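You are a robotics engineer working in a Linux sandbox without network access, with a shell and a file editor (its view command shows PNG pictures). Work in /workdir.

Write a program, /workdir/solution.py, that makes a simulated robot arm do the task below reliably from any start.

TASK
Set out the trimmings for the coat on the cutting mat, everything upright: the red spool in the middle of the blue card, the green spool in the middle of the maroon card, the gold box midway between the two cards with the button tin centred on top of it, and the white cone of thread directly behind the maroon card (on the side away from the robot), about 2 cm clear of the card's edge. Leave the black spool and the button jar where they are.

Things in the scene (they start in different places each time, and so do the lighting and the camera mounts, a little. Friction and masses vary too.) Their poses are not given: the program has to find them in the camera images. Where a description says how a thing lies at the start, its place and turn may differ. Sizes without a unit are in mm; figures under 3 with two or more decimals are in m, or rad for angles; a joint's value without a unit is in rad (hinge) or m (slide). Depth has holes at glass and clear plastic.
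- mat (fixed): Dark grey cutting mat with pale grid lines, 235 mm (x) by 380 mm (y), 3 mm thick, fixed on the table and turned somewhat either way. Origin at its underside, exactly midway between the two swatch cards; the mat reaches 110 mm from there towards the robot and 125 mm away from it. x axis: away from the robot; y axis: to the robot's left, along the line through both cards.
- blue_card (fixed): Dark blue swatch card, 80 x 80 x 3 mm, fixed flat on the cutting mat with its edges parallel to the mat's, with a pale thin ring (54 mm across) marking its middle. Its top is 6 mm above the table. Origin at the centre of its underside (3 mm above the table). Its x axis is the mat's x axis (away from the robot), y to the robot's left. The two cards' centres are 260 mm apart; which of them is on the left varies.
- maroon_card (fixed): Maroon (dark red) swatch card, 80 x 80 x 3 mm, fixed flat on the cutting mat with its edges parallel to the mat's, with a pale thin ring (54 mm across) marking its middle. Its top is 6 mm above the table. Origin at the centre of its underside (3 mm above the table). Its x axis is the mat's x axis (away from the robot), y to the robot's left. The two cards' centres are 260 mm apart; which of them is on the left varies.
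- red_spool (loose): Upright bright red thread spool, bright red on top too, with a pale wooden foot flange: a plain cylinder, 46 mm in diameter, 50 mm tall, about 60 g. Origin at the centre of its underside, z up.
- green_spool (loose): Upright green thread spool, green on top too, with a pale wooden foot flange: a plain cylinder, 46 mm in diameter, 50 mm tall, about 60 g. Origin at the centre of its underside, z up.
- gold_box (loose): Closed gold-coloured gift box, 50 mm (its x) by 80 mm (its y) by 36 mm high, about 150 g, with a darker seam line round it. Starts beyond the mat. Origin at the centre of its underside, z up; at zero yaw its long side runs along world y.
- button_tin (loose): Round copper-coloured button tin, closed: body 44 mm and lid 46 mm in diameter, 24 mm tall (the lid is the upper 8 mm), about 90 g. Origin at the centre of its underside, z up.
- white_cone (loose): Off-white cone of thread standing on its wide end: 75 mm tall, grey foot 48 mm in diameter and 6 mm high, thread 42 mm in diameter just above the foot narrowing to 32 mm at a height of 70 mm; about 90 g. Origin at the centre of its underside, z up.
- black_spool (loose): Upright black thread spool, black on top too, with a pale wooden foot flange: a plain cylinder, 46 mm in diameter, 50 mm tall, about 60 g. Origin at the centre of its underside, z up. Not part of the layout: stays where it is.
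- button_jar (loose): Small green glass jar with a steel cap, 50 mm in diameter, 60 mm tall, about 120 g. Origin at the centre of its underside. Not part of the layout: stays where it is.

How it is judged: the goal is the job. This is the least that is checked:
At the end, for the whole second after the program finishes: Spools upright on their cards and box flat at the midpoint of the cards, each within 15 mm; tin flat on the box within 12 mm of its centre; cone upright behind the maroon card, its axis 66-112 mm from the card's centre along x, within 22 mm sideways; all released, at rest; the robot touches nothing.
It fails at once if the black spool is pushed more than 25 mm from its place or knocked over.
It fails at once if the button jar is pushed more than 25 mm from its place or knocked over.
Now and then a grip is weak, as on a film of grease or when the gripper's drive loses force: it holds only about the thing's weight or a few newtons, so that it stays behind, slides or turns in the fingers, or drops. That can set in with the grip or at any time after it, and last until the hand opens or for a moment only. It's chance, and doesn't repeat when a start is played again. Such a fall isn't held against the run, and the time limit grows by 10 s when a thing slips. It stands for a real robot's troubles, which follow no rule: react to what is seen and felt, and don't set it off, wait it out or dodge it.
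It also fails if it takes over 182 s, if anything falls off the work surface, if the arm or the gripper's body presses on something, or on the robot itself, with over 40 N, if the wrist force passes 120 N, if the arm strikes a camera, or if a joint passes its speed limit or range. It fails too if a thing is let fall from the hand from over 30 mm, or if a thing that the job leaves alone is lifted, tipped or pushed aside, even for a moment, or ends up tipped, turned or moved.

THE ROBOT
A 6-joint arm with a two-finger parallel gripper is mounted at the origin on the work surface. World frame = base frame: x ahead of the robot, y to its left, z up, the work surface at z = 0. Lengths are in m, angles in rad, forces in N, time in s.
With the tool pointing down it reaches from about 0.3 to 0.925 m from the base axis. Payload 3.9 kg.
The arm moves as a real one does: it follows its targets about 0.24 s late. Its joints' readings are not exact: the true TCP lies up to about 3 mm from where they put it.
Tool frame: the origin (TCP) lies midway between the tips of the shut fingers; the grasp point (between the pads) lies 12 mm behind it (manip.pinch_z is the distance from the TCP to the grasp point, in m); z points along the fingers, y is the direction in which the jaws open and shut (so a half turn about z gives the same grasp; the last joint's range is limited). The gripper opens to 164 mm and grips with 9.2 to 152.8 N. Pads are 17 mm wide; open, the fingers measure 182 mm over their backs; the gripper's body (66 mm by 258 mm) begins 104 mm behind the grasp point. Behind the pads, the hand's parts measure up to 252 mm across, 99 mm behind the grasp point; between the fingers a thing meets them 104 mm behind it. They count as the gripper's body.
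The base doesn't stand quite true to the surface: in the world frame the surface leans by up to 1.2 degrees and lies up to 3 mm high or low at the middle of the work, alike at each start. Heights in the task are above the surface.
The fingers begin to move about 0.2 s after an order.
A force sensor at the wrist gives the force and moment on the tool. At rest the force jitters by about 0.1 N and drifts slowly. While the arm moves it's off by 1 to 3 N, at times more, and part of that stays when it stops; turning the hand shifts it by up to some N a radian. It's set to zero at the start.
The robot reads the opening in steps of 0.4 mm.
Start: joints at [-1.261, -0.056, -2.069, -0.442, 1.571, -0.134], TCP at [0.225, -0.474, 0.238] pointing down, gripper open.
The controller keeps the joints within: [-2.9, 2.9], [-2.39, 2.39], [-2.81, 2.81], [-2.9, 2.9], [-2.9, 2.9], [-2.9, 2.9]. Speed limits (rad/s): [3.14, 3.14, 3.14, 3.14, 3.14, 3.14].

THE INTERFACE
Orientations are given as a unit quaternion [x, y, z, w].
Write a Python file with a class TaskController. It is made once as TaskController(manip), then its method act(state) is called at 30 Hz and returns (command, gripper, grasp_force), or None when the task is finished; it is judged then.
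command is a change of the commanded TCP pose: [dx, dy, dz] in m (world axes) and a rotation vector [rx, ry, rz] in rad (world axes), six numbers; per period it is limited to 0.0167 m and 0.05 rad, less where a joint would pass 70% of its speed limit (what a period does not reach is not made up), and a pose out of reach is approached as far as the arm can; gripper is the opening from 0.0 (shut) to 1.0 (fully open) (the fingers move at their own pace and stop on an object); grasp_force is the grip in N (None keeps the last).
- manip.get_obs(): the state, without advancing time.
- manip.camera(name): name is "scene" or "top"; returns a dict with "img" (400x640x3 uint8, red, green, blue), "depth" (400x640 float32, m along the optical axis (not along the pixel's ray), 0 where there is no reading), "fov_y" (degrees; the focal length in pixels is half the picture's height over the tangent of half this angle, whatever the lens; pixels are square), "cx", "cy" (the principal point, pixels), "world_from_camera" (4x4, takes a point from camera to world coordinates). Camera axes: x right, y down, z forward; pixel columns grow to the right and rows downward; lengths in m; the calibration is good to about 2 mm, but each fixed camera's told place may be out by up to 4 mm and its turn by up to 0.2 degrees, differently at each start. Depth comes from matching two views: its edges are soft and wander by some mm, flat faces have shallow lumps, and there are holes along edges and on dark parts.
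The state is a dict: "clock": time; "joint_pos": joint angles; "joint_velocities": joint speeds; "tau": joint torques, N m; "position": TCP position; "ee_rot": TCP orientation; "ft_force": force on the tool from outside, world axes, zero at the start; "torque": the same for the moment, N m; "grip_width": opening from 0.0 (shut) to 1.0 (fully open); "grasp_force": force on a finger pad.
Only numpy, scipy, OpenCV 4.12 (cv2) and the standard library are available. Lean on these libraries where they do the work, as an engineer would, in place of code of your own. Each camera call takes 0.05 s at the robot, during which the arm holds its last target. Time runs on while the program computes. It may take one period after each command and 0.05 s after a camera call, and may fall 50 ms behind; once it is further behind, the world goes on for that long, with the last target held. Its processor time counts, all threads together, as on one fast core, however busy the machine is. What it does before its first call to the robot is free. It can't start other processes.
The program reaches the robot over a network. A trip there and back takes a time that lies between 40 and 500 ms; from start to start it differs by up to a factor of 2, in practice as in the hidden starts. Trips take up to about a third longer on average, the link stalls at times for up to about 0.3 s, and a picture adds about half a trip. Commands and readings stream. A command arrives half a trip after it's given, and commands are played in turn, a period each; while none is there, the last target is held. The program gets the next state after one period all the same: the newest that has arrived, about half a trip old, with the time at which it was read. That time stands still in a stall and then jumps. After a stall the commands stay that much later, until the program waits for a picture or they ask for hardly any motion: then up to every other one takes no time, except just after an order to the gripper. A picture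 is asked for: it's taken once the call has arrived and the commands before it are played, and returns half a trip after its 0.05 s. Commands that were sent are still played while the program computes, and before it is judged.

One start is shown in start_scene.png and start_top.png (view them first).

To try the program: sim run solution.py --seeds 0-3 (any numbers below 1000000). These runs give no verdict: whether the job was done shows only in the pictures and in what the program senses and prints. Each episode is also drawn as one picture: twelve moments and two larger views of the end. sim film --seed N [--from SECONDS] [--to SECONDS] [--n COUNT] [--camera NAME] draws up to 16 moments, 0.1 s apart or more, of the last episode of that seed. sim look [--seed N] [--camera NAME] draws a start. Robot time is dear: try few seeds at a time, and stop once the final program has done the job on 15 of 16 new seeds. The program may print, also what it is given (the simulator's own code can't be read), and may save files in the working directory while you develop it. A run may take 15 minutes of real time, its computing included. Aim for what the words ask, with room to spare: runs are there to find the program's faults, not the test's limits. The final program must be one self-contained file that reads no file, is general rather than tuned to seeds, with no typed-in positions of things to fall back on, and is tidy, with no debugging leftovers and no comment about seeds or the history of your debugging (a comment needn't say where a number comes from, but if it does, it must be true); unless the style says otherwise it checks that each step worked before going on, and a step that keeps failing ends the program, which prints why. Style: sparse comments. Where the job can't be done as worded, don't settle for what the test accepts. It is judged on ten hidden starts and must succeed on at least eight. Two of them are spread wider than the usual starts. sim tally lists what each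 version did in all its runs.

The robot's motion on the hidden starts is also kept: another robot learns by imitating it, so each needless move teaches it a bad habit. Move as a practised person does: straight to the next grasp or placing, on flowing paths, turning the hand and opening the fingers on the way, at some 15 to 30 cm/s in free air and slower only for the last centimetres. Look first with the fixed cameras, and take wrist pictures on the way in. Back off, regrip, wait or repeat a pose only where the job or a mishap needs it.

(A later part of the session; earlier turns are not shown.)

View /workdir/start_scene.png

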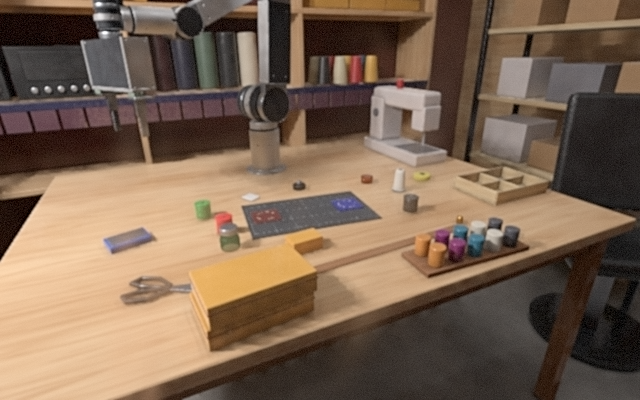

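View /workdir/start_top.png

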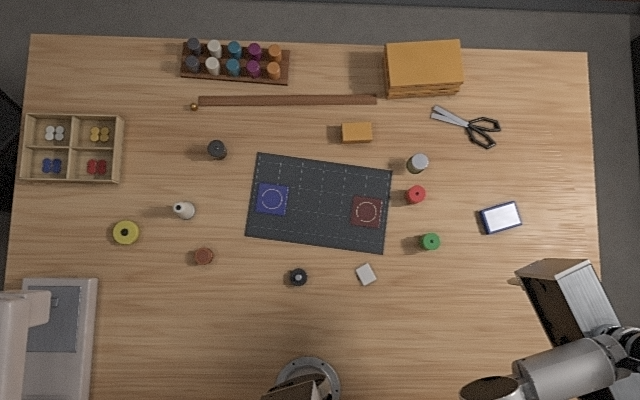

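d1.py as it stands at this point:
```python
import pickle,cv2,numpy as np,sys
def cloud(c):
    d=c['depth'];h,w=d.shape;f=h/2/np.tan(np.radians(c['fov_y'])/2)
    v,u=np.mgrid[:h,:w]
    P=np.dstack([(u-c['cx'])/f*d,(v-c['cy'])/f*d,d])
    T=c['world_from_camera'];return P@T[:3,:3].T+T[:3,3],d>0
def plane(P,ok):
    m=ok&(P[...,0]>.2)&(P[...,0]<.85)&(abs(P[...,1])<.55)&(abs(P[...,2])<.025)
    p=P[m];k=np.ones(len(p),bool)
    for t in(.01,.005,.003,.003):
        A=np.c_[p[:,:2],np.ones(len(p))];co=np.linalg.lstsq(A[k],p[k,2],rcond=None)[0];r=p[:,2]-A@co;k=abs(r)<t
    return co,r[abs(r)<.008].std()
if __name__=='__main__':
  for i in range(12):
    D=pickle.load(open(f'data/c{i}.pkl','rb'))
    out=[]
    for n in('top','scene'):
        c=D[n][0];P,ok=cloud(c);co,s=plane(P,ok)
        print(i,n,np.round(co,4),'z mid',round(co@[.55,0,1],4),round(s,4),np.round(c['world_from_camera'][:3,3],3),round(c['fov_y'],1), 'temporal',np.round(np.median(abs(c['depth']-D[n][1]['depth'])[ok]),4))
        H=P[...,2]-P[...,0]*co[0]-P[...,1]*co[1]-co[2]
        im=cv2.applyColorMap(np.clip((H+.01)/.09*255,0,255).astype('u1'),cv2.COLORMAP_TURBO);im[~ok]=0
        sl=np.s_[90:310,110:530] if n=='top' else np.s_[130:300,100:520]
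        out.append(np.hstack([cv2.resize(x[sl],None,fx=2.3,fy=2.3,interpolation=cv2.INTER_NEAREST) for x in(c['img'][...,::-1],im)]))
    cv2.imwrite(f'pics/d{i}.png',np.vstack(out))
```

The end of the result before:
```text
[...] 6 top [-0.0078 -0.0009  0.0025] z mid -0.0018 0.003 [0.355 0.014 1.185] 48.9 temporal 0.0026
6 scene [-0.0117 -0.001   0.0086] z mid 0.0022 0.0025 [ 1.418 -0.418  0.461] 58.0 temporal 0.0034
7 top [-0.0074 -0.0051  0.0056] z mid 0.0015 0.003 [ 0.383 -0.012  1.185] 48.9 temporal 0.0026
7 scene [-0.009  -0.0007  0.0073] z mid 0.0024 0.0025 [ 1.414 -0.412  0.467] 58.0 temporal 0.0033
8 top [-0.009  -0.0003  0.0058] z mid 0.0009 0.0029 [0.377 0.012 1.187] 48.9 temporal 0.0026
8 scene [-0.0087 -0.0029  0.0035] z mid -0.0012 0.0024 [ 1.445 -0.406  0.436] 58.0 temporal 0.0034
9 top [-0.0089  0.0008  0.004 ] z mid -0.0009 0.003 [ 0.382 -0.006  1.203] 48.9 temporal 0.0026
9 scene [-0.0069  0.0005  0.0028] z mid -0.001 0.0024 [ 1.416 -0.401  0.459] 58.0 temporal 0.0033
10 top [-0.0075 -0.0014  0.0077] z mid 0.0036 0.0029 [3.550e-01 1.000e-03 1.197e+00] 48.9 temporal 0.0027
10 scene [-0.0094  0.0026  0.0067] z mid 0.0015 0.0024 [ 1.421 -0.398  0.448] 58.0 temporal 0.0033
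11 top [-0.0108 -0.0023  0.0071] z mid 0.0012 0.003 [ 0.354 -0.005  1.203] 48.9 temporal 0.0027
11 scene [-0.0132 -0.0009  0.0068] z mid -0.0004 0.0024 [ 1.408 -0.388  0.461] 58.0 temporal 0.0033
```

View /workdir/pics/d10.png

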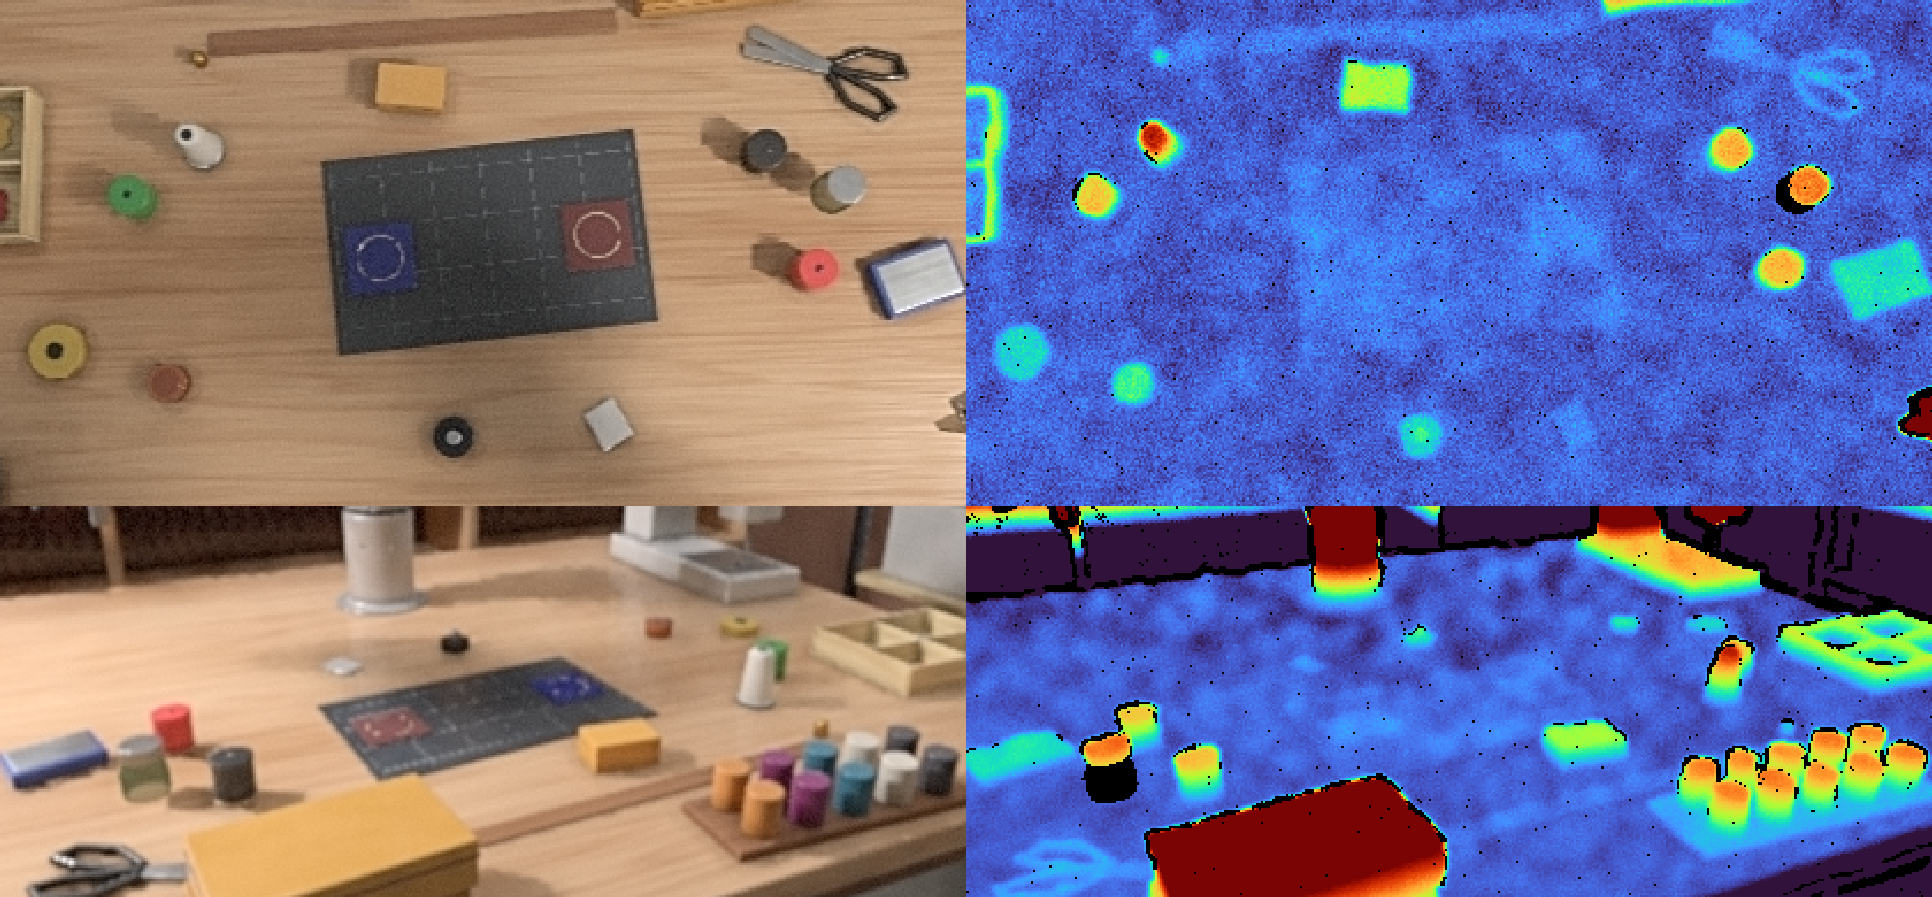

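```bash
cd /workdir; cat > d2.py <<'E'
from d1 import *
rows=[];tiles=[]
for i in range(12):
    D=pickle.load(open(f'data/c{i}.pkl','rb'));c=D['top'][0];P,ok=cloud(c);co,s=plane(P,ok)
    H=P[...,2]-P[...,0]*co[0]-P[...,1]*co[1]-co[2];H[~ok]=0
    Hm=cv2.medianBlur(H.astype('f4'),3)
    n,L,st,ce=cv2.connectedComponentsWithStats((Hm>.013).astype('u1'))
    t=[]
    for k in range(1,n):
        if not 80<st[k,4]<1200: continue
        m=(L==k)&ok;h=np.percentile(Hm[m],80);top=m&(Hm>h-.008);p=P[top].mean(0)
        hsv=cv2.cvtColor(np.median(c['img'][top],0).astype('u1')[None,None],cv2.COLOR_RGB2HSV)[0,0]
        rows.append((round(h,3),i,p[:2].round(3).tolist(),int(st[k,4]),int(top.sum()),hsv.tolist()))
        u,v=ce[k].astype(int)
        if u>20 and v>20 and u<620 and v<380:t.append((h,cv2.resize(c['img'][v-20:v+20,u-20:u+20,::-1],None,fx=4,fy=4,interpolation=cv2.INTER_CUBIC)))
    t=[x for _,x in sorted(t,key=lambda a:-a[0])][:9]
    tiles.append(np.hstack(t))
for r in sorted(rows):print(r)
cv2.imwrite('pics/t.png',np.vstack(tiles[:8]))
cv2.imwrite('pics/h.png',cv2.resize(D['scene'][0]['img'][:200,40:320,::-1],None,fx=4,fy=4,interpolation=cv2.INTER_CUBIC))
E
python3 d2.py
```

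View /workdir/pics/t.png

View /workdir/pics/h.png

```text
(np.float32(0.017), 4, [0.401, 0.487], 368, 366, [22, 135, 161])
(np.float32(0.018), 7, [0.398, 0.487], 374, 374, [23, 132, 149])
(np.float32(0.018), 10, [0.404, 0.49], 368, 364, [21, 137, 155])
(np.float32(0.019), 0, [0.4, 0.491], 369, 368, [25, 125, 175])
(np.float32(0.019), 2, [0.398, 0.497], 415, 413, [26, 120, 183])
(np.float32(0.019), 3, [0.4, 0.488], 376, 375, [23, 131, 167])
(np.float32(0.019), 5, [0.396, 0.49], 365, 364, [24, 129, 166])
(np.float32(0.019), 6, [0.401, 0.491], 403, 403, [23, 131, 130])
(np.float32(0.019), 8, [0.404, 0.487], 417, 416, [26, 129, 146])
(np.float32(0.02), 1, [0.406, 0.491], 381, 381, [22, 135, 147])
(np.float32(0.02), 3, [0.289, 0.032], 185, 184, [15, 22, 47])
(np.float32(0.02), 5, [0.29, 0.027], 224, 220, [0, 21, 49])
(np.float32(0.02), 6, [0.456, -0.515], 874, 871, [131, 17, 119])
(np.float32(0.02), 7, [0.288, 0.029], 205, 205, [9, 58, 57])
(np.float32(0.02), 8, [0.293, 0.03], 147, 147, [20, 22, 35])
(np.float32(0.02), 9, [0.399, 0.488], 413, 410, [26, 126, 146])
(np.float32(0.02), 10, [0.298, 0.031], 227, 225, [4, 41, 44])
(np.float32(0.02), 10, [0.464, -0.512], 906, 902, [30, 1, 191])
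(np.float32(0.02), 11, [0.394, 0.488], 396, 394, [27, 127, 165])
(np.float32(0.021), 0, [0.295, 0.032], 197, 192, [10, 27, 57])
(np.float32(0.021), 0, [0.462, -0.516], 914, 906, [128, 4, 244])
(np.float32(0.021), 2, [0.456, -0.509], 874, 867, [105, 4, 135])
(np.float32(0.021), 3, [0.456, -0.519], 908, 903, [139, 9, 222])
(np.float32(0.021), 4, [0.459, -0.516], 879, 870, [155, 7, 226])
(np.float32(0.021), 5, [0.46, -0.517], 1015, 1010, [130, 3, 239])
(np.float32(0.021), 6, [0.286, 0.031], 165, 154, [10, 33, 47])
(np.float32(0.021), 7, [0.459, -0.519], 896, 894, [165, 13, 152])
(np.float32(0.021), 9, [0.458, -0.518], 957, 945, [120, 10, 222])
(np.float32(0.022), 1, [0.296, 0.033], 201, 185, [0, 18, 29])
(np.float32(0.022), 1, [0.464, -0.515], 902, 879, [140, 4, 211])
(np.float32(0.022), 4, [0.293, 0.028], 185, 164, [8, 24, 43])
(np.float32(0.022), 8, [0.459, -0.517], 903, 871, [115, 7, 211])
(np.float32(0.022), 9, [0.295, 0.03], 186, 179, [14, 57, 58])
(np.float32(0.022), 11, [0.455, -0.518], 912, 892, [15, 2, 226])
(np.float32(0.023), 0, [0.584, -0.383], 209, 190, [8, 105, 162])
(np.float32(0.023), 2, [0.289, 0.038], 199, 172, [20, 11, 69])
(np.float32(0.023), 11, [0.286, 0.033], 189, 157, [10, 38, 40])
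(np.float32(0.024), 1, [0.536, -0.438], 225, 194, [7, 111, 143])
(np.float32(0.024), 2, [0.587, 0.383], 181, 161, [9, 122, 140])
(np.float32(0.024), 4, [0.553, 0.412], 205, 182, [9, 129, 117])
(np.float32(0.024), 6, [0.413, -0.279], 218, 203, [9, 126, 103])
(np.float32(0.024), 7, [0.613, 0.286], 212, 193, [9, 119, 120])
(np.float32(0.024), 9, [0.473, 0.425], 223, 191, [9, 131, 105])
(np.float32(0.024), 11, [0.479, 0.316], 209, 186, [8, 126, 123])
(np.float32(0.025), 3, [0.299, 0.355], 274, 231, [9, 130, 116])
(np.float32(0.025), 8, [0.534, 0.387], 232, 206, [9, 124, 111])
(np.float32(0.025), 10, [0.365, 0.359], 249, 214, [9, 133, 119])
(np.float32(0.026), 5, [0.4, -0.265], 236, 204, [8, 115, 146])
(np.float32(0.036), 0, [0.683, 0.011], 659, 496, [17, 140, 195])
(np.float32(0.036), 1, [0.667, -0.015], 566, 411, [17, 144, 166])
(np.float32(0.036), 2, [0.643, -0.086], 564, 429, [17, 136, 195])
(np.float32(0.036), 3, [0.69, -0.037], 605, 448, [17, 136, 189])
(np.float32(0.036), 4, [0.671, -0.021], 644, 491, [17, 138, 183])
(np.float32(0.036), 6, [0.679, 0.121], 619, 465, [17, 139, 141])
(np.float32(0.036), 7, [0.676, 0.123], 664, 518, [17, 135, 168])
(np.float32(0.036), 8, [0.651, 0.001], 619, 463, [17, 142, 163])
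(np.float32(0.036), 10, [0.706, 0.075], 619, 450, [17, 138, 199])
(np.float32(0.036), 11, [0.697, -0.047], 656, 515, [17, 145, 194])
(np.float32(0.037), 9, [0.693, 0.033], 619, 452, [17, 138, 163])
(np.float32(0.038), 5, [0.666, -0.097], 582, 425, [17, 140, 193])
(np.float32(0.047), 0, [0.626, 0.33], 319, 214, [13, 24, 73])
(np.float32(0.047), 8, [0.298, 0.329], 334, 216, [59, 109, 105])
(np.float32(0.047), 9, [0.298, -0.308], 289, 187, [56, 97, 124])
(np.float32(0.048), 0, [0.375, 0.4], 365, 230, [1, 152, 169])
(np.float32(0.048), 10, [0.581, 0.398], 292, 180, [58, 104, 128])
(np.float32(0.048), 11, [0.388, -0.295], 309, 188, [15, 31, 83])
(np.float32(0.049), 2, [0.615, -0.344], 310, 189, [2, 149, 181])
(np.float32(0.049), 3, [0.567, -0.335], 317, 187, [59, 94, 152])
(np.float32(0.049), 4, [0.332, -0.356], 330, 195, [1, 144, 189])
(np.float32(0.049), 5, [0.503, -0.352], 330, 188, [6, 14, 90])
(np.float32(0.049), 6, [0.347, -0.356], 361, 228, [1, 150, 172])
(np.float32(0.049), 6, [0.593, -0.316], 323, 189, [12, 21, 62])
(np.float32(0.049), 7, [0.387, 0.348], 352, 213, [2, 155, 146])
(np.float32(0.049), 7, [0.564, -0.343], 327, 201, [54, 90, 133])
(np.float32(0.049), 8, [0.591, 0.306], 341, 190, [1, 143, 153])
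(np.float32(0.049), 11, [0.576, 0.363], 304, 171, [1, 151, 176])
(np.float32(0.05), 0, [0.521, -0.29], 338, 213, [59, 91, 154])
(np.float32(0.05), 1, [0.582, -0.246], 290, 170, [59, 99, 126])
(np.float32(0.05), 1, [0.629, 0.283], 288, 173, [15, 26, 59])
(np.float32(0.05), 2, [0.405, -0.415], 331, 190, [58, 93, 131])
(np.float32(0.05), 2, [0.473, 0.402], 341, 194, [17, 26, 68])
(np.float32(0.05), 3, [0.397, -0.229], 323, 198, [1, 148, 188])
(np.float32(0.05), 3, [0.639, 0.26], 301, 155, [12, 21, 61])
(np.float32(0.05), 4, [0.401, 0.27], 289, 174, [15, 27, 57])
(np.float32(0.05), 4, [0.601, -0.353], 340, 187, [59, 93, 148])
(np.float32(0.05), 5, [0.274, 0.327], 346, 210, [59, 104, 120])
(np.float32(0.05), 5, [0.445, 0.286], 336, 208, [1, 150, 170])
(np.float32(0.05), 7, [0.416, -0.322], 310, 186, [13, 54, 75])
(np.float32(0.05), 8, [0.525, -0.398], 301, 171, [15, 21, 72])
(np.float32(0.05), 9, [0.455, -0.324], 292, 178, [2, 147, 172])
(np.float32(0.05), 10, [0.477, -0.386], 335, 191, [1, 147, 217])
(np.float32(0.05), 11, [0.54, -0.433], 364, 212, [58, 95, 161])
(np.float32(0.051), 1, [0.351, 0.325], 340, 198, [1, 164, 134])
(np.float32(0.051), 6, [0.439, 0.322], 343, 207, [58, 106, 87])
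(np.float32(0.051), 9, [0.403, 0.265], 334, 208, [13, 59, 61])
(np.float32(0.051), 10, [0.616, -0.337], 313, 179, [13, 31, 75])
(np.float32(0.052), 8, [0.88, 0.3], 1095, 418, [14, 31, 90])
(np.float32(0.053), 2, [0.871, 0.146], 1090, 403, [174, 104, 130])
(np.float32(0.053), 4, [0.884, 0.326], 595, 201, [170, 10, 76])
(np.float32(0.054), 0, [0.88, 0.11], 580, 201, [14, 139, 180])
(np.float32(0.058), 8, [0.609, -0.311], 248, 191, [135, 3, 153])
(np.float32(0.058), 10, [0.569, -0.419], 248, 188, [17, 12, 155])
(np.float32(0.059), 2, [0.348, 0.37], 259, 191, [23, 7, 138])
(np.float32(0.059), 3, [0.532, 0.373], 254, 175, [165, 12, 123])
(np.float32(0.059), 4, [0.586, 0.302], 235, 167, [175, 11, 134])
(np.float32(0.059), 5, [0.615, -0.336], 311, 214, [13, 10, 176])
(np.float32(0.059), 7, [0.513, 0.375], 287, 213, [176, 16, 125])
(np.float32(0.059), 9, [0.608, -0.326], 265, 188, [130, 6, 137])
(np.float32(0.059), 11, [0.623, -0.263], 254, 180, [13, 14, 159])
(np.float32(0.06), 0, [0.404, -0.281], 289, 221, [8, 6, 165])
(np.float32(0.06), 6, [0.639, 0.341], 281, 212, [165, 10, 98])
(np.float32(0.061), 1, [0.501, 0.356], 283, 195, [8, 8, 134])
(np.float32(0.066), 1, [0.394, -0.406], 287, 90, [16, 58, 119])
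(np.float32(0.068), 5, [0.53, 0.289], 263, 91, [16, 30, 163])
(np.float32(0.068), 10, [0.642, 0.325], 285, 93, [16, 33, 183])
(np.float32(0.069), 4, [0.547, -0.278], 276, 87, [14, 36, 143])
(np.float32(0.069), 7, [0.63, -0.292], 252, 91, [20, 44, 132])
(np.float32(0.069), 8, [0.374, -0.362], 288, 94, [16, 39, 138])
(np.float32(0.07), 3, [0.494, -0.377], 250, 87, [18, 27, 161])
(np.float32(0.071), 9, [0.561, 0.236], 240, 79, [17, 30, 155])
(np.float32(0.072), 0, [0.536, 0.307], 233, 84, [12, 32, 181])
(np.float32(0.072), 6, [0.34, 0.293], 288, 102, [17, 32, 151])
(np.float32(0.073), 2, [0.477, -0.372], 284, 98, [17, 39, 169])
(np.float32(0.073), 11, [0.411, 0.22], 228, 79, [17, 29, 169])
(np.float32(0.317), 7, [0.111, 0.005], 1067, 235, [10, 14, 53])
(np.float32(0.372), 0, [0.121, 0.013], 1153, 276, [13, 87, 73])
```

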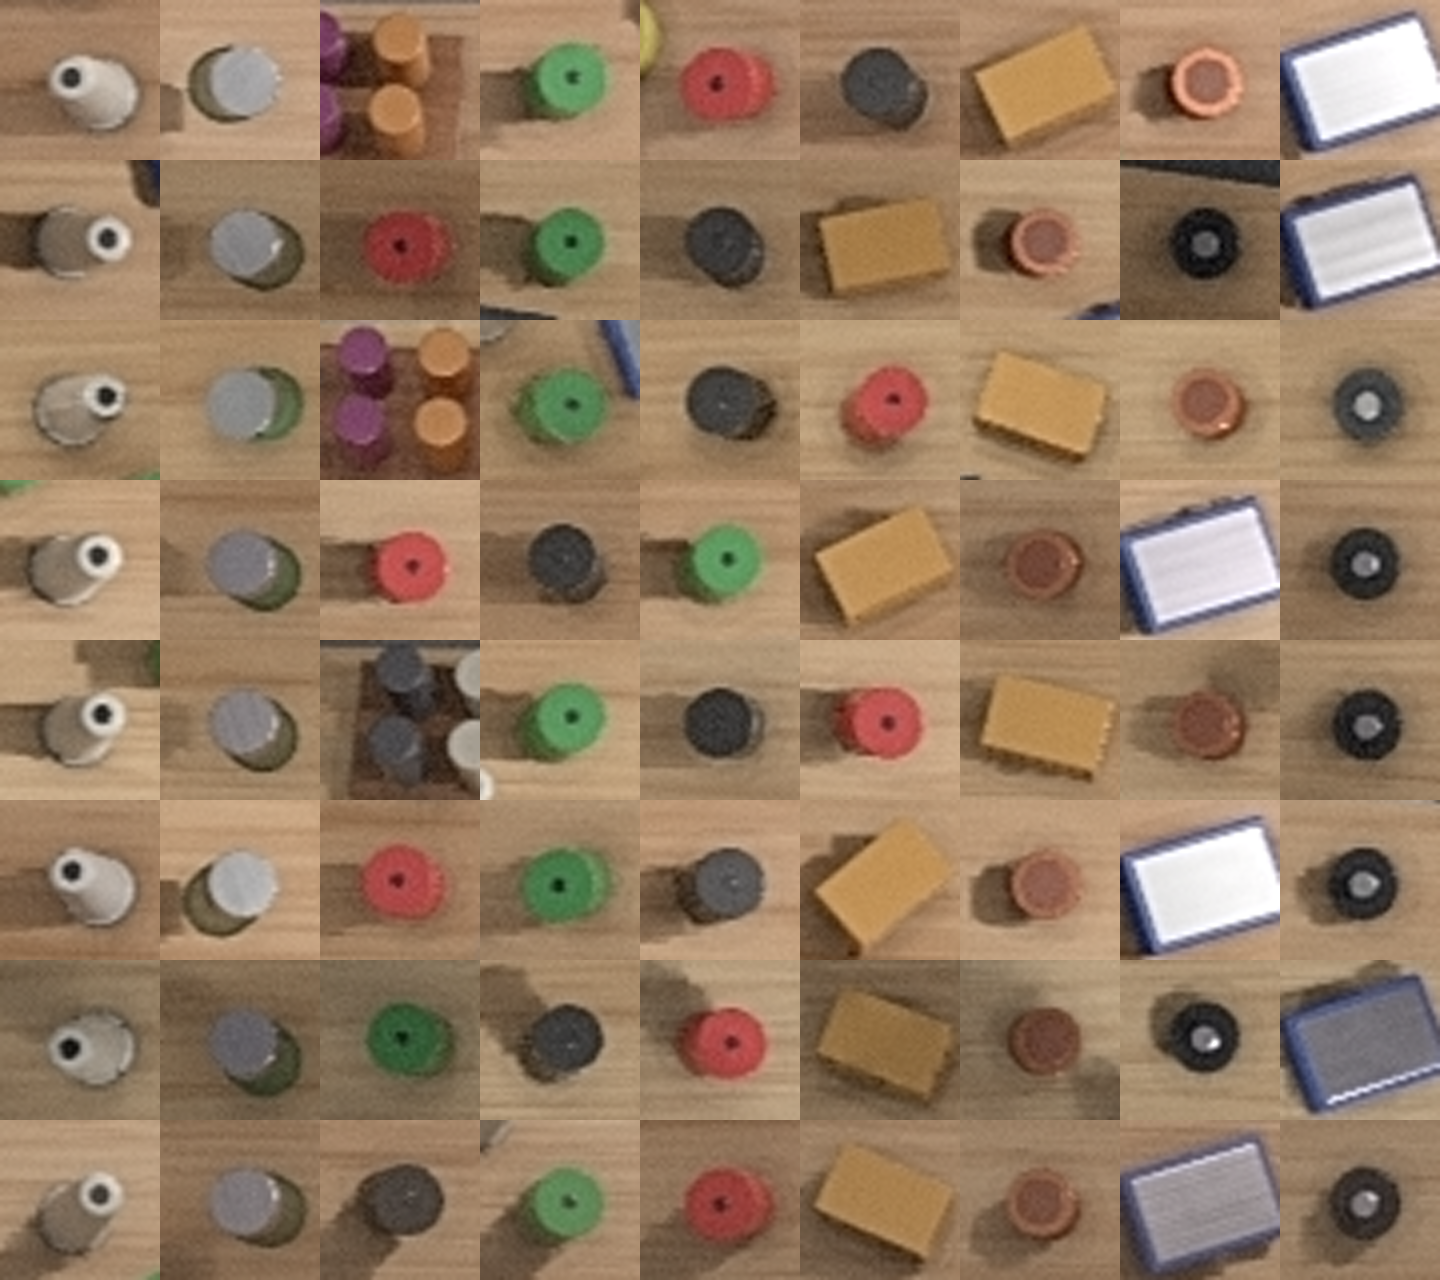

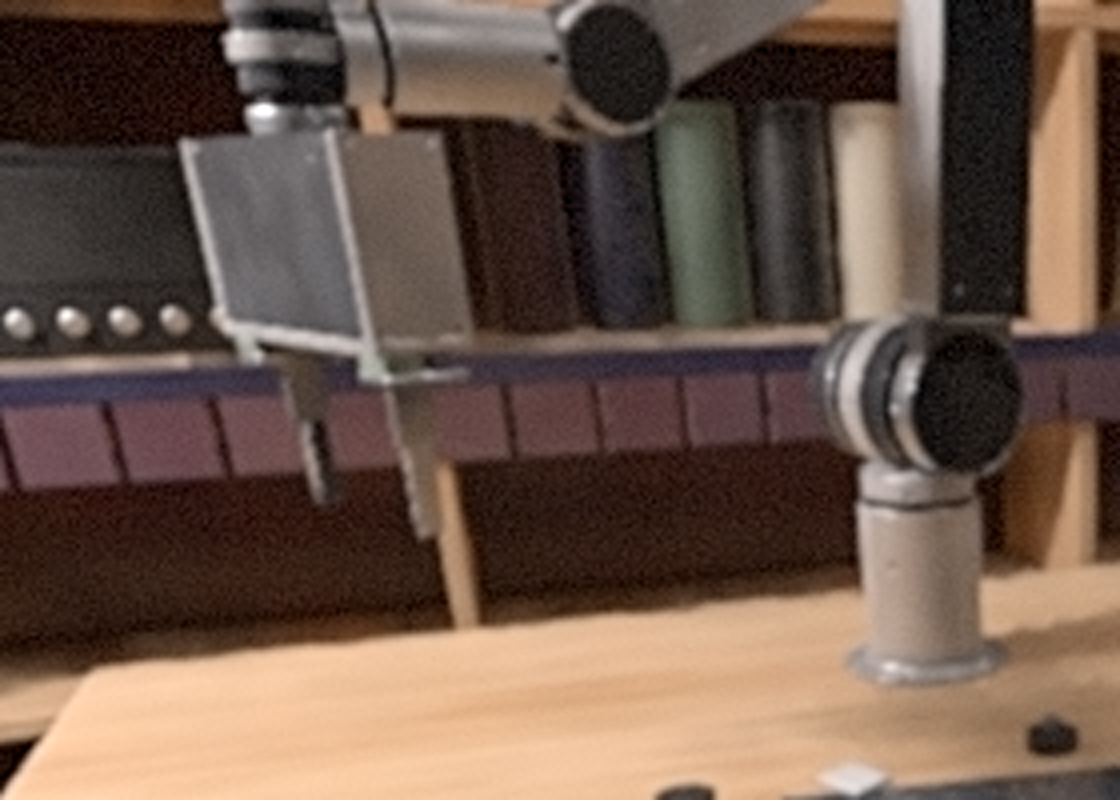

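```bash
cd /workdir; cat > per.py <<'E'
from dataclasses import dataclass
import cv2
import numpy as np

cv2.setNumThreads(1)

def ring(radius, z):
    a = np.linspace(0, 2 * np.pi, 32, endpoint=False)
    return np.c_[radius * np.cos(a), radius * np.sin(a), np.full(32, z)]

def lathe(*profile):
    return np.vstack([ring(r, z) for r, z in profile])

def cuboid(sx, sy, z0, z1):
    return np.array([[i * sx / 2, j * sy / 2, z] for i in (-1, 1) for j in (-1, 1) for z in (z0, z1)])

@dataclass(frozen=True, eq=False)
class Kind:
    name: str
    hull: np.ndarray
    height: float
    top_area: float
    hue: tuple
    sat: tuple
    round: bool = True

SPOOL = lathe((0.023, 0.004), (0.023, 0.050))
RED = Kind("red spool", SPOOL, 0.050, 0.00166, (0, 6), (110, 255))
GREEN = Kind("green spool", SPOOL, 0.050, 0.00166, (60, 20), (55, 255))
BOX = Kind("gold box", cuboid(0.05, 0.08, 0, 0.036), 0.036, 0.004, (18, 6), (105, 255), False)
TIN = Kind("button tin", lathe((0.022, 0), (0.023, 0.016), (0.023, 0.024)), 0.024, 0.00166, (8, 6), (70, 190))
CONE = Kind("white cone", lathe((0.024, 0), (0.024, 0.006), (0.016, 0.070)), 0.072, 0.0008, (0, 90), (0, 85))
BLUE = Kind("blue card", cuboid(0.08, 0.08, 0.003, 0.003), 0.003, 0.0064, (118, 16), (70, 255), False)
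MAROON = Kind("maroon card", cuboid(0.08, 0.08, 0.003, 0.003), 0.003, 0.0064, (0, 8), (70, 255), False)

def place(points, pose):
    """Model points put at poses (..., 4): x, y, height of the underside, yaw."""
    pose = np.asarray(pose)[..., None, :]
    c, s = np.cos(pose[..., 3]), np.sin(pose[..., 3])
    x, y, z = points.T
    return np.stack([c * x - s * y, s * x + c * y, z + 0 * c], -1) + pose[..., :3]

class View:
    def __init__(self, shot):
        self.depth = shot["depth"]
        rows, cols = self.depth.shape
        self.f = rows / 2 / np.tan(np.radians(shot["fov_y"]) / 2)
        self.c = np.array([shot["cx"], shot["cy"]])
        T = np.asarray(shot["world_from_camera"])
        self.R, self.eye = T[:3, :3], T[:3, 3]
        v, u = np.mgrid[:rows, :cols].astype(np.float32)
        rays = np.dstack([(u - self.c[0]) / self.f, (v - self.c[1]) / self.f, np.ones_like(u)]).astype(np.float32)
        self.points = cv2.transform(rays * self.depth[..., None], T[:3])
        self.plane = self.fit_plane()
        self.points[..., 2] -= self.points[..., :2] @ self.plane[:2] + self.plane[2]
        self.height = cv2.medianBlur(np.where(self.depth > 0, self.points[..., 2], 0), 3)
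        self.hsv = cv2.cvtColor(cv2.GaussianBlur(shot["img"], (3, 3), 0), cv2.COLOR_RGB2HSV)
        self.lab = cv2.cvtColor(shot["img"], cv2.COLOR_RGB2LAB).astype(np.float32) * np.float32([0.4, 1, 1])

    def fit_plane(self):
        p = self.points[::3, ::3][self.depth[::3, ::3] > 0].astype(float)
        p = p[(np.hypot(p[:, 0], p[:, 1]) < 0.9) & (p[:, 0] > 0.15) & (abs(p[:, 2]) < 0.025)]
        A = np.c_[p[:, :2], np.ones(len(p))]
        keep = np.ones(len(p), bool)
        for band in (0.01, 0.006, 0.005):
            plane = np.linalg.lstsq(A[keep], p[keep, 2], rcond=None)[0]
            keep = abs(p[:, 2] - A @ plane) < band
        return plane

    def project(self, p):
        p = p.copy()
        p[..., 2] += p[..., :2] @ self.plane[:2] + self.plane[2]
        q = (p - self.eye) @ self.R
        return (q[..., :2] / q[..., 2:] * self.f + self.c).astype(np.float32), q[..., 2]

    def coloured(self, kind):
        h, s = self.hsv[..., 0].astype(np.int16), self.hsv[..., 1]
        return (abs((h - kind.hue[0] + 90) % 180 - 90) <= kind.hue[1]) & (s >= kind.sat[0]) & (s <= kind.sat[1])

    def refine(self, kind, pose, span=0.008):
        for step, turn in ((span / 4, 0.04), (span / 16, 0.01)):
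            corners = place(kind.hull, pose)
            loop = kind.hull[cv2.convexHull(self.project(corners)[0], returnPoints=False)[:, 0]]
            loop = np.vstack([loop, loop[:1]])
            uv = self.project(place(loop, pose))[0]
            arc = np.r_[0, np.cumsum(np.linalg.norm(np.diff(uv, axis=0), axis=1))]
            at = np.linspace(0, arc[-1], 48, endpoint=False)
            rim = np.stack([np.interp(at, arc, x) for x in loop.T], -1)
            uv, z = self.project(place(rim, pose))
            t = np.roll(uv, -1, 0) - np.roll(uv, 1, 0)
            normal = t[:, ::-1] * np.float32([1, -1]) / np.linalg.norm(t, axis=1)[:, None]
            d = np.arange(-4, 5) * step
            grid = np.stack(np.meshgrid(d, d, [0], [0] if kind.round else np.arange(-3, 4) * turn), -1).reshape(-1, 4) + pose
            uv = self.project(place(rim, grid))[0]
            a, b = (cv2.remap(self.lab, uv + k * normal, None, cv2.INTER_LINEAR) for k in (-1, 1))
            score = np.sqrt(np.linalg.norm(a - b, axis=-1)).mean(1)
            pose = grid[score.argmax()]
        return pose

    def search(self, kind, base=0.0):
        top = base + kind.height
        mask = (self.coloured(kind) & (abs(self.height - top) < 0.009)).astype(np.uint8)
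        out=[]
        for contour in cv2.findContours(cv2.morphologyEx(mask, cv2.MORPH_OPEN, np.ones((2,2),np.uint8)), cv2.RETR_EXTERNAL, cv2.CHAIN_APPROX_NONE)[0]:
            if len(contour)<16: continue
            uv = cv2.convexHull(contour)[:, 0]-0.5
            rays = np.c_[(uv - self.c) / self.f, np.ones(len(uv))] @ self.R.T
            n=np.r_[-self.plane[:2],1]
            xy = (self.eye + rays * ((top+self.plane[2] - self.eye@n) / (rays@n))[:, None])[:, :2].astype(np.float32)
            m=cv2.moments(xy*1000)
            if m['m00']<100: continue
            (x, y), (w, h), a = cv2.minAreaRect(xy*1000)
            yaw = np.radians(a if w < h else a + 90)
            out.append((m['m00']/1e6/kind.top_area, np.array([m['m10']/m['m00']/1000,m['m01']/m['m00']/1000,base,0 if kind.round else (yaw+np.pi/2)%np.pi-np.pi/2]),round(w),round(h)))
        return [o for o in out if 0.3<o[0]<2.5]
E
cat > t1.py <<'E'
from per import *
import pickle,time
np.set_printoptions(precision=1,suppress=True,linewidth=200)
K=[RED,GREEN,BOX,TIN,CONE,BLUE,MAROON]
rows=[];E=[]
for i in range(12):
    D=pickle.load(open(f'data/c{i}.pkl','rb'));t=time.time();T=View(D['top'][0]);S=View(D['scene'][0]);print(i,time.time()-t)
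    tl=[];e=[]
    for k in K:
        c=T.search(k,.003 if k in(BLUE,MAROON) else 0)
        c0=[x for x in c if x[1][0]<.82]
        p0=min(c0,key=lambda o:abs(np.log(o[0]/.85)))[1]
        p=T.refine(k,p0);q=S.refine(k,p,.012)
        print('  ',k.name,[(round(a,2),b[:2].round(2).tolist(),w,h) for a,b,w,h in c],(p-p0)[[0,1,3]]*1000,(q-p)[[0,1,3]]*1000)
        e.append(p)
        for V,pp,im in((T,p,D['top'][0]['img']),(S,q,D['scene'][0]['img'])):
            uv=V.project(place(k.hull,pp))[0];u,v=uv.mean(0).astype(int)
            z=cv2.resize(im[v-22:v+22,u-22:u+22,::-1],None,fx=3,fy=3,interpolation=cv2.INTER_CUBIC)
            cv2.polylines(z,[((cv2.convexHull(uv)-[u-22,v-22]+.5)*3*16-8).astype('i4')],True,(255,255,0),1,cv2.LINE_AA,4);tl.append(z)
    print('   card dist',np.linalg.norm(e[-1][:2]-e[-2][:2])*1000)
    rows.append(np.hstack(tl))
cv2.imwrite('pics/t.png',np.vstack(rows[:10]))
E
python3 t1.py
```

View /workdir/pics/t.png

```text
0 0.11133313179016113
   red spool [(0.79, [0.37, 0.4], 43, 38)] [0.  5.5 0. ] [-8.3  0.   0. ]
   green spool [(0.8, [0.52, -0.29], 44, 36)] [ 3.5 -2.   0. ] [-11.2  -1.5   0. ]
   gold box [(0.94, [0.68, 0.01], 53, 75), (0.53, [0.8, -0.3], 11, 201)] [ 4. -1.  0.] [-7.5  3.8 50. ]
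   button tin [(0.76, [0.58, -0.38], 37, 42), (0.58, [0.81, -0.35], 8, 137), (0.36, [0.85, 0.1], 24, 37)] [ 6. -7.  0.] [-9.8  4.5  0. ]
   white cone [(0.59, [0.53, 0.31], 26, 23)] [0.5 1.  0. ] [-15.   6.   0.]
   blue card [(1.05, [0.45, -0.14], 83, 85)] [1.5 0.  0. ] [-9.  -0.8 10. ]
   maroon card [(0.76, [0.49, 0.11], 70, 73)] [1.5 0.  0. ] [-3.7 14.3 10. ]
   card dist 258.6577089255293
1 0.025894880294799805
   red spool [(0.78, [0.35, 0.32], 38, 43)] [0. 4. 0.] [ 0.  -5.3  0. ]
   green spool [(0.73, [0.58, -0.25], 38, 39)] [ 2.  -0.5  0. ] [-3.8  0.   0. ]
   gold box [(0.78, [0.67, -0.02], 44, 77), (0.62, [0.81, -0.31], 14, 201)] [  2.   -0.5 -70. ] [  -9.8    3.  -150. ]
   button tin [(0.83, [0.53, -0.44], 41, 42), (0.71, [0.85, 0.11], 30, 51), (0.77, [0.9, 0.3], 64, 29)] [2. 0. 0.] [-5.2 -0.7  0. ]
   white cone [(0.52, [0.39, -0.41], 20, 26)] [3. 4. 0.] [ 0.7 -8.3  0. ]
   blue card [(1.05, [0.42, -0.18], 83, 85)] [ 1.5 -1.  10. ] [ -3.7  -0.8 -60. ]
   maroon card [(0.87, [0.45, 0.08], 75, 78)] [  1.5  -1.5 -10. ] [-7.5 15.  10. ]
   card dist 258.5616704050587
2 0.021411418914794922
   red spool [(0.75, [0.61, -0.34], 40, 38)] [ 2.5 -1.5  0. ] [ 7.5 -8.3  0. ]
   green spool [(0.74, [0.4, -0.42], 42, 36)] [ 1.5 -2.5  0. ] [ 6.  -7.5  0. ]
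   gold box [(0.81, [0.64, -0.09], 74, 48), (0.58, [0.8, -0.29], 13, 198)] [ 1.5  3.  40. ] [  4.5  -7.5 -10. ]
   button tin [(0.66, [0.59, 0.38], 38, 33), (0.37, [0.84, 0.12], 20, 40), (1.47, [0.85, 0.31], 45, 83), (0.31, [0.89, 0.15], 13, 56)] [1. 2. 0.] [ 6.8 -9.7  0. ]
   white cone [(0.8, [0.48, -0.37], 31, 23)] [0. 0. 0.] [ -9.7 -13.5   0. ]
   blue card [(0.98, [0.47, -0.0], 81, 82)] [-0.5  0.5  0. ] [  1.5  -8.2 -60. ]
   maroon card [(0.8, [0.43, 0.26], 73, 73)] [ 1.   0.5 10. ] [-0.7  0.  10. ]
   card dist 259.6882139315601
3 0.018411874771118164
   red spool [(0.77, [0.4, -0.23], 39, 41)] [ 0.5 -4.   0. ] [ 3.  -1.5  0. ]
   green spool [(0.71, [0.56, -0.34], 37, 38)] [3. 1. 0.] [ 2.2 -2.3  0. ]
   gold box [(0.88, [0.69, -0.04], 50, 77), (0.55, [0.8, -0.31], 13, 197)] [  5.5  -0.5 -10. ] [-3.8  6.7 50. ]
   button tin [(0.98, [0.3, 0.35], 47, 43), (0.61, [0.85, 0.33], 28, 45), (1.51, [0.86, 0.12], 90, 42), (0.48, [0.9, 0.3], 32, 37)] [2.5 1.5 0. ] [-3.7  0.7  0. ]
   white cone [(0.53, [0.49, -0.38], 23, 22)] [3. 7. 0.] [  4.5 -10.5   0. ]
   blue card [(1.02, [0.47, -0.1], 81, 84)] [ 1.  -0.5 30. ] [  0.8   1.5 -40. ]
   maroon card [(0.74, [0.51, 0.16], 72, 71)] [  4.   -2.5 -10. ] [ 9. 15. 20.]
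   card dist 259.11173638758294
4 0.018209457397460938
   red spool [(0.72, [0.33, -0.36], 38, 39)] [1. 0. 0.] [ 2.3 -1.5  0. ]
   green spool [(0.75, [0.6, -0.35], 35, 45)] [3. 0. 0.] [3. 0. 0.]
   gold box [(0.9, [0.67, -0.02], 77, 54), (0.58, [0.8, -0.3], 15, 192), (0.32, [0.88, 0.11], 36, 53)] [ 0. -2. 90.] [0. 3. 0.]
   button tin [(0.77, [0.55, 0.41], 39, 41), (0.39, [0.84, 0.1], 22, 38), (0.47, [0.85, 0.32], 28, 37)] [1. 2. 0.] [2.2 0.  0. ]
   white cone [(1.86, [-0.01, 0.62], 103, 22), (0.61, [0.55, -0.28], 26, 24)] [ 3.  -1.5  0. ] [ 5.2 -2.3  0. ]
   blue card [(1.02, [0.48, -0.12], 82, 81)] [  1.5   1.  -10. ] [-4.5  0.  30. ]
   maroon card [(0.59, [0.47, 0.14], 68, 68)] [7.5 3.5 0. ] [ -8.3  12.8 -10. ]
   card dist 259.7325571628015
5 0.018396615982055664
   red spool [(0.8, [0.44, 0.28], 39, 42)] [2.  5.5 0. ] [ 6.  -1.5  0. ]
   green spool [(0.74, [0.27, 0.33], 40, 36)] [0. 3. 0.] [ 9.8 -1.5  0. ]
   gold box [(0.79, [0.66, -0.1], 45, 77), (0.62, [0.8, -0.29], 15, 199)] [  7.   -2.5 -60. ] [-3.  6. 60.]
   button tin [(0.84, [0.4, -0.27], 36, 45), (0.45, [0.53, 0.54], 14, 65), (0.36, [0.62, 0.58], 68, 10), (0.88, [0.62, 0.67], 17, 109), (0.4, [0.85, 0.32], 22, 41), (0.93, [0.86, 0.1], 28, 75), (0.43, [0.87, 0.13], 16, 55)] [ 2.5 -2.5  0. ] [1.5 5.3 0. ]
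   white cone [(0.58, [0.53, 0.29], 21, 28)] [4.5 2.  0. ] [-3.8  8.3  0. ]
   blue card [(1.07, [0.45, -0.08], 83, 85)] [  2.  -1. -10.] [  0.    2.3 -70. ]
   maroon card [(0.78, [0.47, 0.17], 72, 72)] [ 3. -1. 10.] [  3.  15. -30.]
   card dist 259.37454461307686
6 0.017233848571777344
   red spool [(0.83, [0.35, -0.36], 44, 36)] [2.5 0.5 0. ] [ 6.8 -3.   0. ]
   green spool [(0.79, [0.44, 0.32], 41, 39)] [3. 1. 0.] [ 9.  -9.7  0. ]
   gold box [(0.9, [0.68, 0.12], 77, 51), (0.51, [0.8, -0.31], 14, 195)] [ 2.5  1.5 80. ] [  5.2  -4.5 -90. ]
   button tin [(0.81, [0.41, -0.28], 43, 37), (1.41, [0.86, 0.11], 42, 84)] [2.5 0.  0. ] [ 6.  -4.5  0. ]
   white cone [(0.68, [0.34, 0.29], 25, 27)] [3. 3. 0.] [ 6.  -8.3  0. ]
   blue card [(1.13, [0.49, 0.13], 88, 86)] [  1.    0.5 -10. ] [ -0.7  10.5 -10. ]
   maroon card [(0.82, [0.47, -0.13], 75, 74)] [ 1.  1. 70.] [  0.7  -2.3 -60. ]
   card dist 259.4259625294549
7 0.01848149299621582
   red spool [(0.76, [0.39, 0.35], 36, 41)] [1.5 2.  0. ] [12. -6.  0.]
   green spool [(0.74, [0.56, -0.34], 39, 39)] [ 0.5 -1.5  0. ] [ 5.2 -0.7  0. ]
   gold box [(0.94, [0.67, 0.12], 81, 53), (0.56, [0.8, -0.3], 14, 192)] [ 9.5 -4.  10. ] [  2.2   3.8 -60. ]
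   button tin [(0.78, [0.61, 0.28], 38, 43), (0.32, [0.79, -0.24], 10, 68), (0.51, [0.8, -0.35], 10, 109), (0.68, [0.84, 0.11], 31, 44), (0.94, [0.86, 0.33], 38, 58), (0.83, [0.88, 0.11], 43, 35), (0.71, [0.9, 0.33], 48, 32)] [4. 3. 0.] [ 7.5 -3.7  0. ]
   white cone [(0.59, [0.63, -0.29], 23, 24)] [-0.5  3.   0. ] [ 1.5 -5.3  0. ]
   blue card [(0.83, [0.47, 0.08], 73, 76)] [  2.5   2.  -20. ] [ 9.  10.5 10. ]
   maroon card [(0.84, [0.46, -0.18], 74, 75)] [3.5 2.  0. ] [2.3 0.  0. ]
   card dist 259.5978752926216
8 0.0239565372467041
   red spool [(0.73, [0.59, 0.3], 39, 38)] [2.5 6.  0. ] [ 9.8 -4.5  0. ]
   green spool [(0.71, [0.3, 0.33], 36, 40)] [4.  2.5 0. ] [15.  -6.7  0. ]
   gold box [(0.85, [0.65, 0.0], 73, 52), (0.56, [0.8, -0.29], 15, 198)] [  3.5  -0.5 -70. ] [ 8.2  1.5 50. ]
   button tin [(0.84, [0.53, 0.38], 44, 40), (0.4, [0.85, 0.33], 45, 18), (0.4, [0.85, 0.18], 53, 16), (1.28, [0.88, 0.1], 47, 71), (0.32, [0.9, 0.33], 38, 18)] [1. 1. 0.] [10.5 -6.   0. ]
   white cone [(0.61, [0.37, -0.36], 28, 22)] [-3.   3.5  0. ] [-0.7 -3.7  0. ]
   blue card [(1.04, [0.43, 0.21], 84, 82)] [  2.5  -0.5 -10. ] [  3.7   7.5 -10. ]
   maroon card [(0.84, [0.45, -0.05], 75, 75)] [  2.5  -0.5 -10. ] [  3.    4.5 -20. ]
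   card dist 259.9002062563242
9 0.018840551376342773
   red spool [(0.73, [0.45, -0.32], 35, 44)] [1.5 1.  0. ] [-7.5  3.7  0. ]
   green spool [(0.65, [0.3, -0.31], 38, 35)] [ 2.5 -3.   0. ] [2.2 2.3 0. ]
   gold box [(0.86, [0.69, 0.03], 78, 46), (0.55, [0.8, -0.3], 13, 196)] [ 7.  -1.5 50. ] [ -6.8   6.7 110. ]
   button tin [(0.8, [0.47, 0.42], 38, 43), (1.24, [0.87, 0.29], 63, 44), (0.41, [0.89, 0.13], 54, 18)] [1.  2.5 0. ] [0.7 3.7 0. ]
   white cone [(1.91, [-0.02, 0.61], 101, 25), (0.56, [0.56, 0.24], 24, 23)] [2.5 4.5 0. ] [5.2 0.  0. ]
   blue card [(0.93, [0.46, -0.18], 77, 80)] [  2.  -1. -10.] [0. 3. 0.]
   maroon card [(0.84, [0.49, 0.08], 74, 75)] [  0.   -1.5 -10. ] [  1.5  15.  140. ]
   card dist 259.28689277923667
10 0.02150869369506836
   red spool [(0.75, [0.47, -0.39], 42, 37)] [ 0.5 -2.   0. ] [ 0. -3.  0.]
   green spool [(0.65, [0.58, 0.4], 34, 39)] [4.  4.5 0. ] [ -4.5 -10.5   0. ]
   gold box [(0.85, [0.71, 0.07], 73, 50), (0.64, [0.8, -0.31], 17, 202)] [  1.   0. -80.] [-5.2 -0.8 10. ]
   button tin [(0.86, [0.36, 0.36], 43, 42), (1.5, [0.87, 0.11], 45, 91)] [1.5 1.  0. ] [-3.8 -1.5  0. ]
   white cone [(0.57, [0.64, 0.32], 27, 21)] [3.5 3.  0. ] [-3.8 -3.7  0. ]
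   blue card [(1.02, [0.5, 0.11], 83, 83)] [ 2.  1. 10.] [-2.2  8.2 80. ]
   maroon card [(0.88, [0.53, -0.14], 76, 77)] [  1.    0.5 -20. ] [-9.8 -1.5 20. ]
   card dist 259.24779348941007
11 0.01748943328857422
   red spool [(0.67, [0.57, 0.36], 39, 35)] [1.5 3.  0. ] [ 3.  -4.5  0. ]
   green spool [(0.84, [0.54, -0.43], 40, 44)] [ 2.5 -2.5  0. ] [ 4.5 -5.3  0. ]
   gold box [(0.97, [0.7, -0.05], 53, 82), (0.68, [0.8, -0.3], 17, 202)] [ 6.5 -1.  70. ] [ 3.  -0.8 10. ]
   button tin [(0.78, [0.48, 0.31], 43, 38), (0.92, [0.85, 0.1], 31, 75)] [ 2. -2.  0.] [ 3.  -1.5  0. ]
   white cone [(0.66, [0.41, 0.22], 26, 23)] [ 0.5 -0.5  0. ] [ 6.  -1.5  0. ]
   blue card [(1.05, [0.46, 0.08], 85, 85)] [1.5 0.  0. ] [ 9.7 12.7 50. ]
   maroon card [(0.84, [0.42, -0.17], 75, 75)] [ 1.  -0.5  0. ] [ -3.   -1.5 -10. ]
   card dist 259.70095247209304
```

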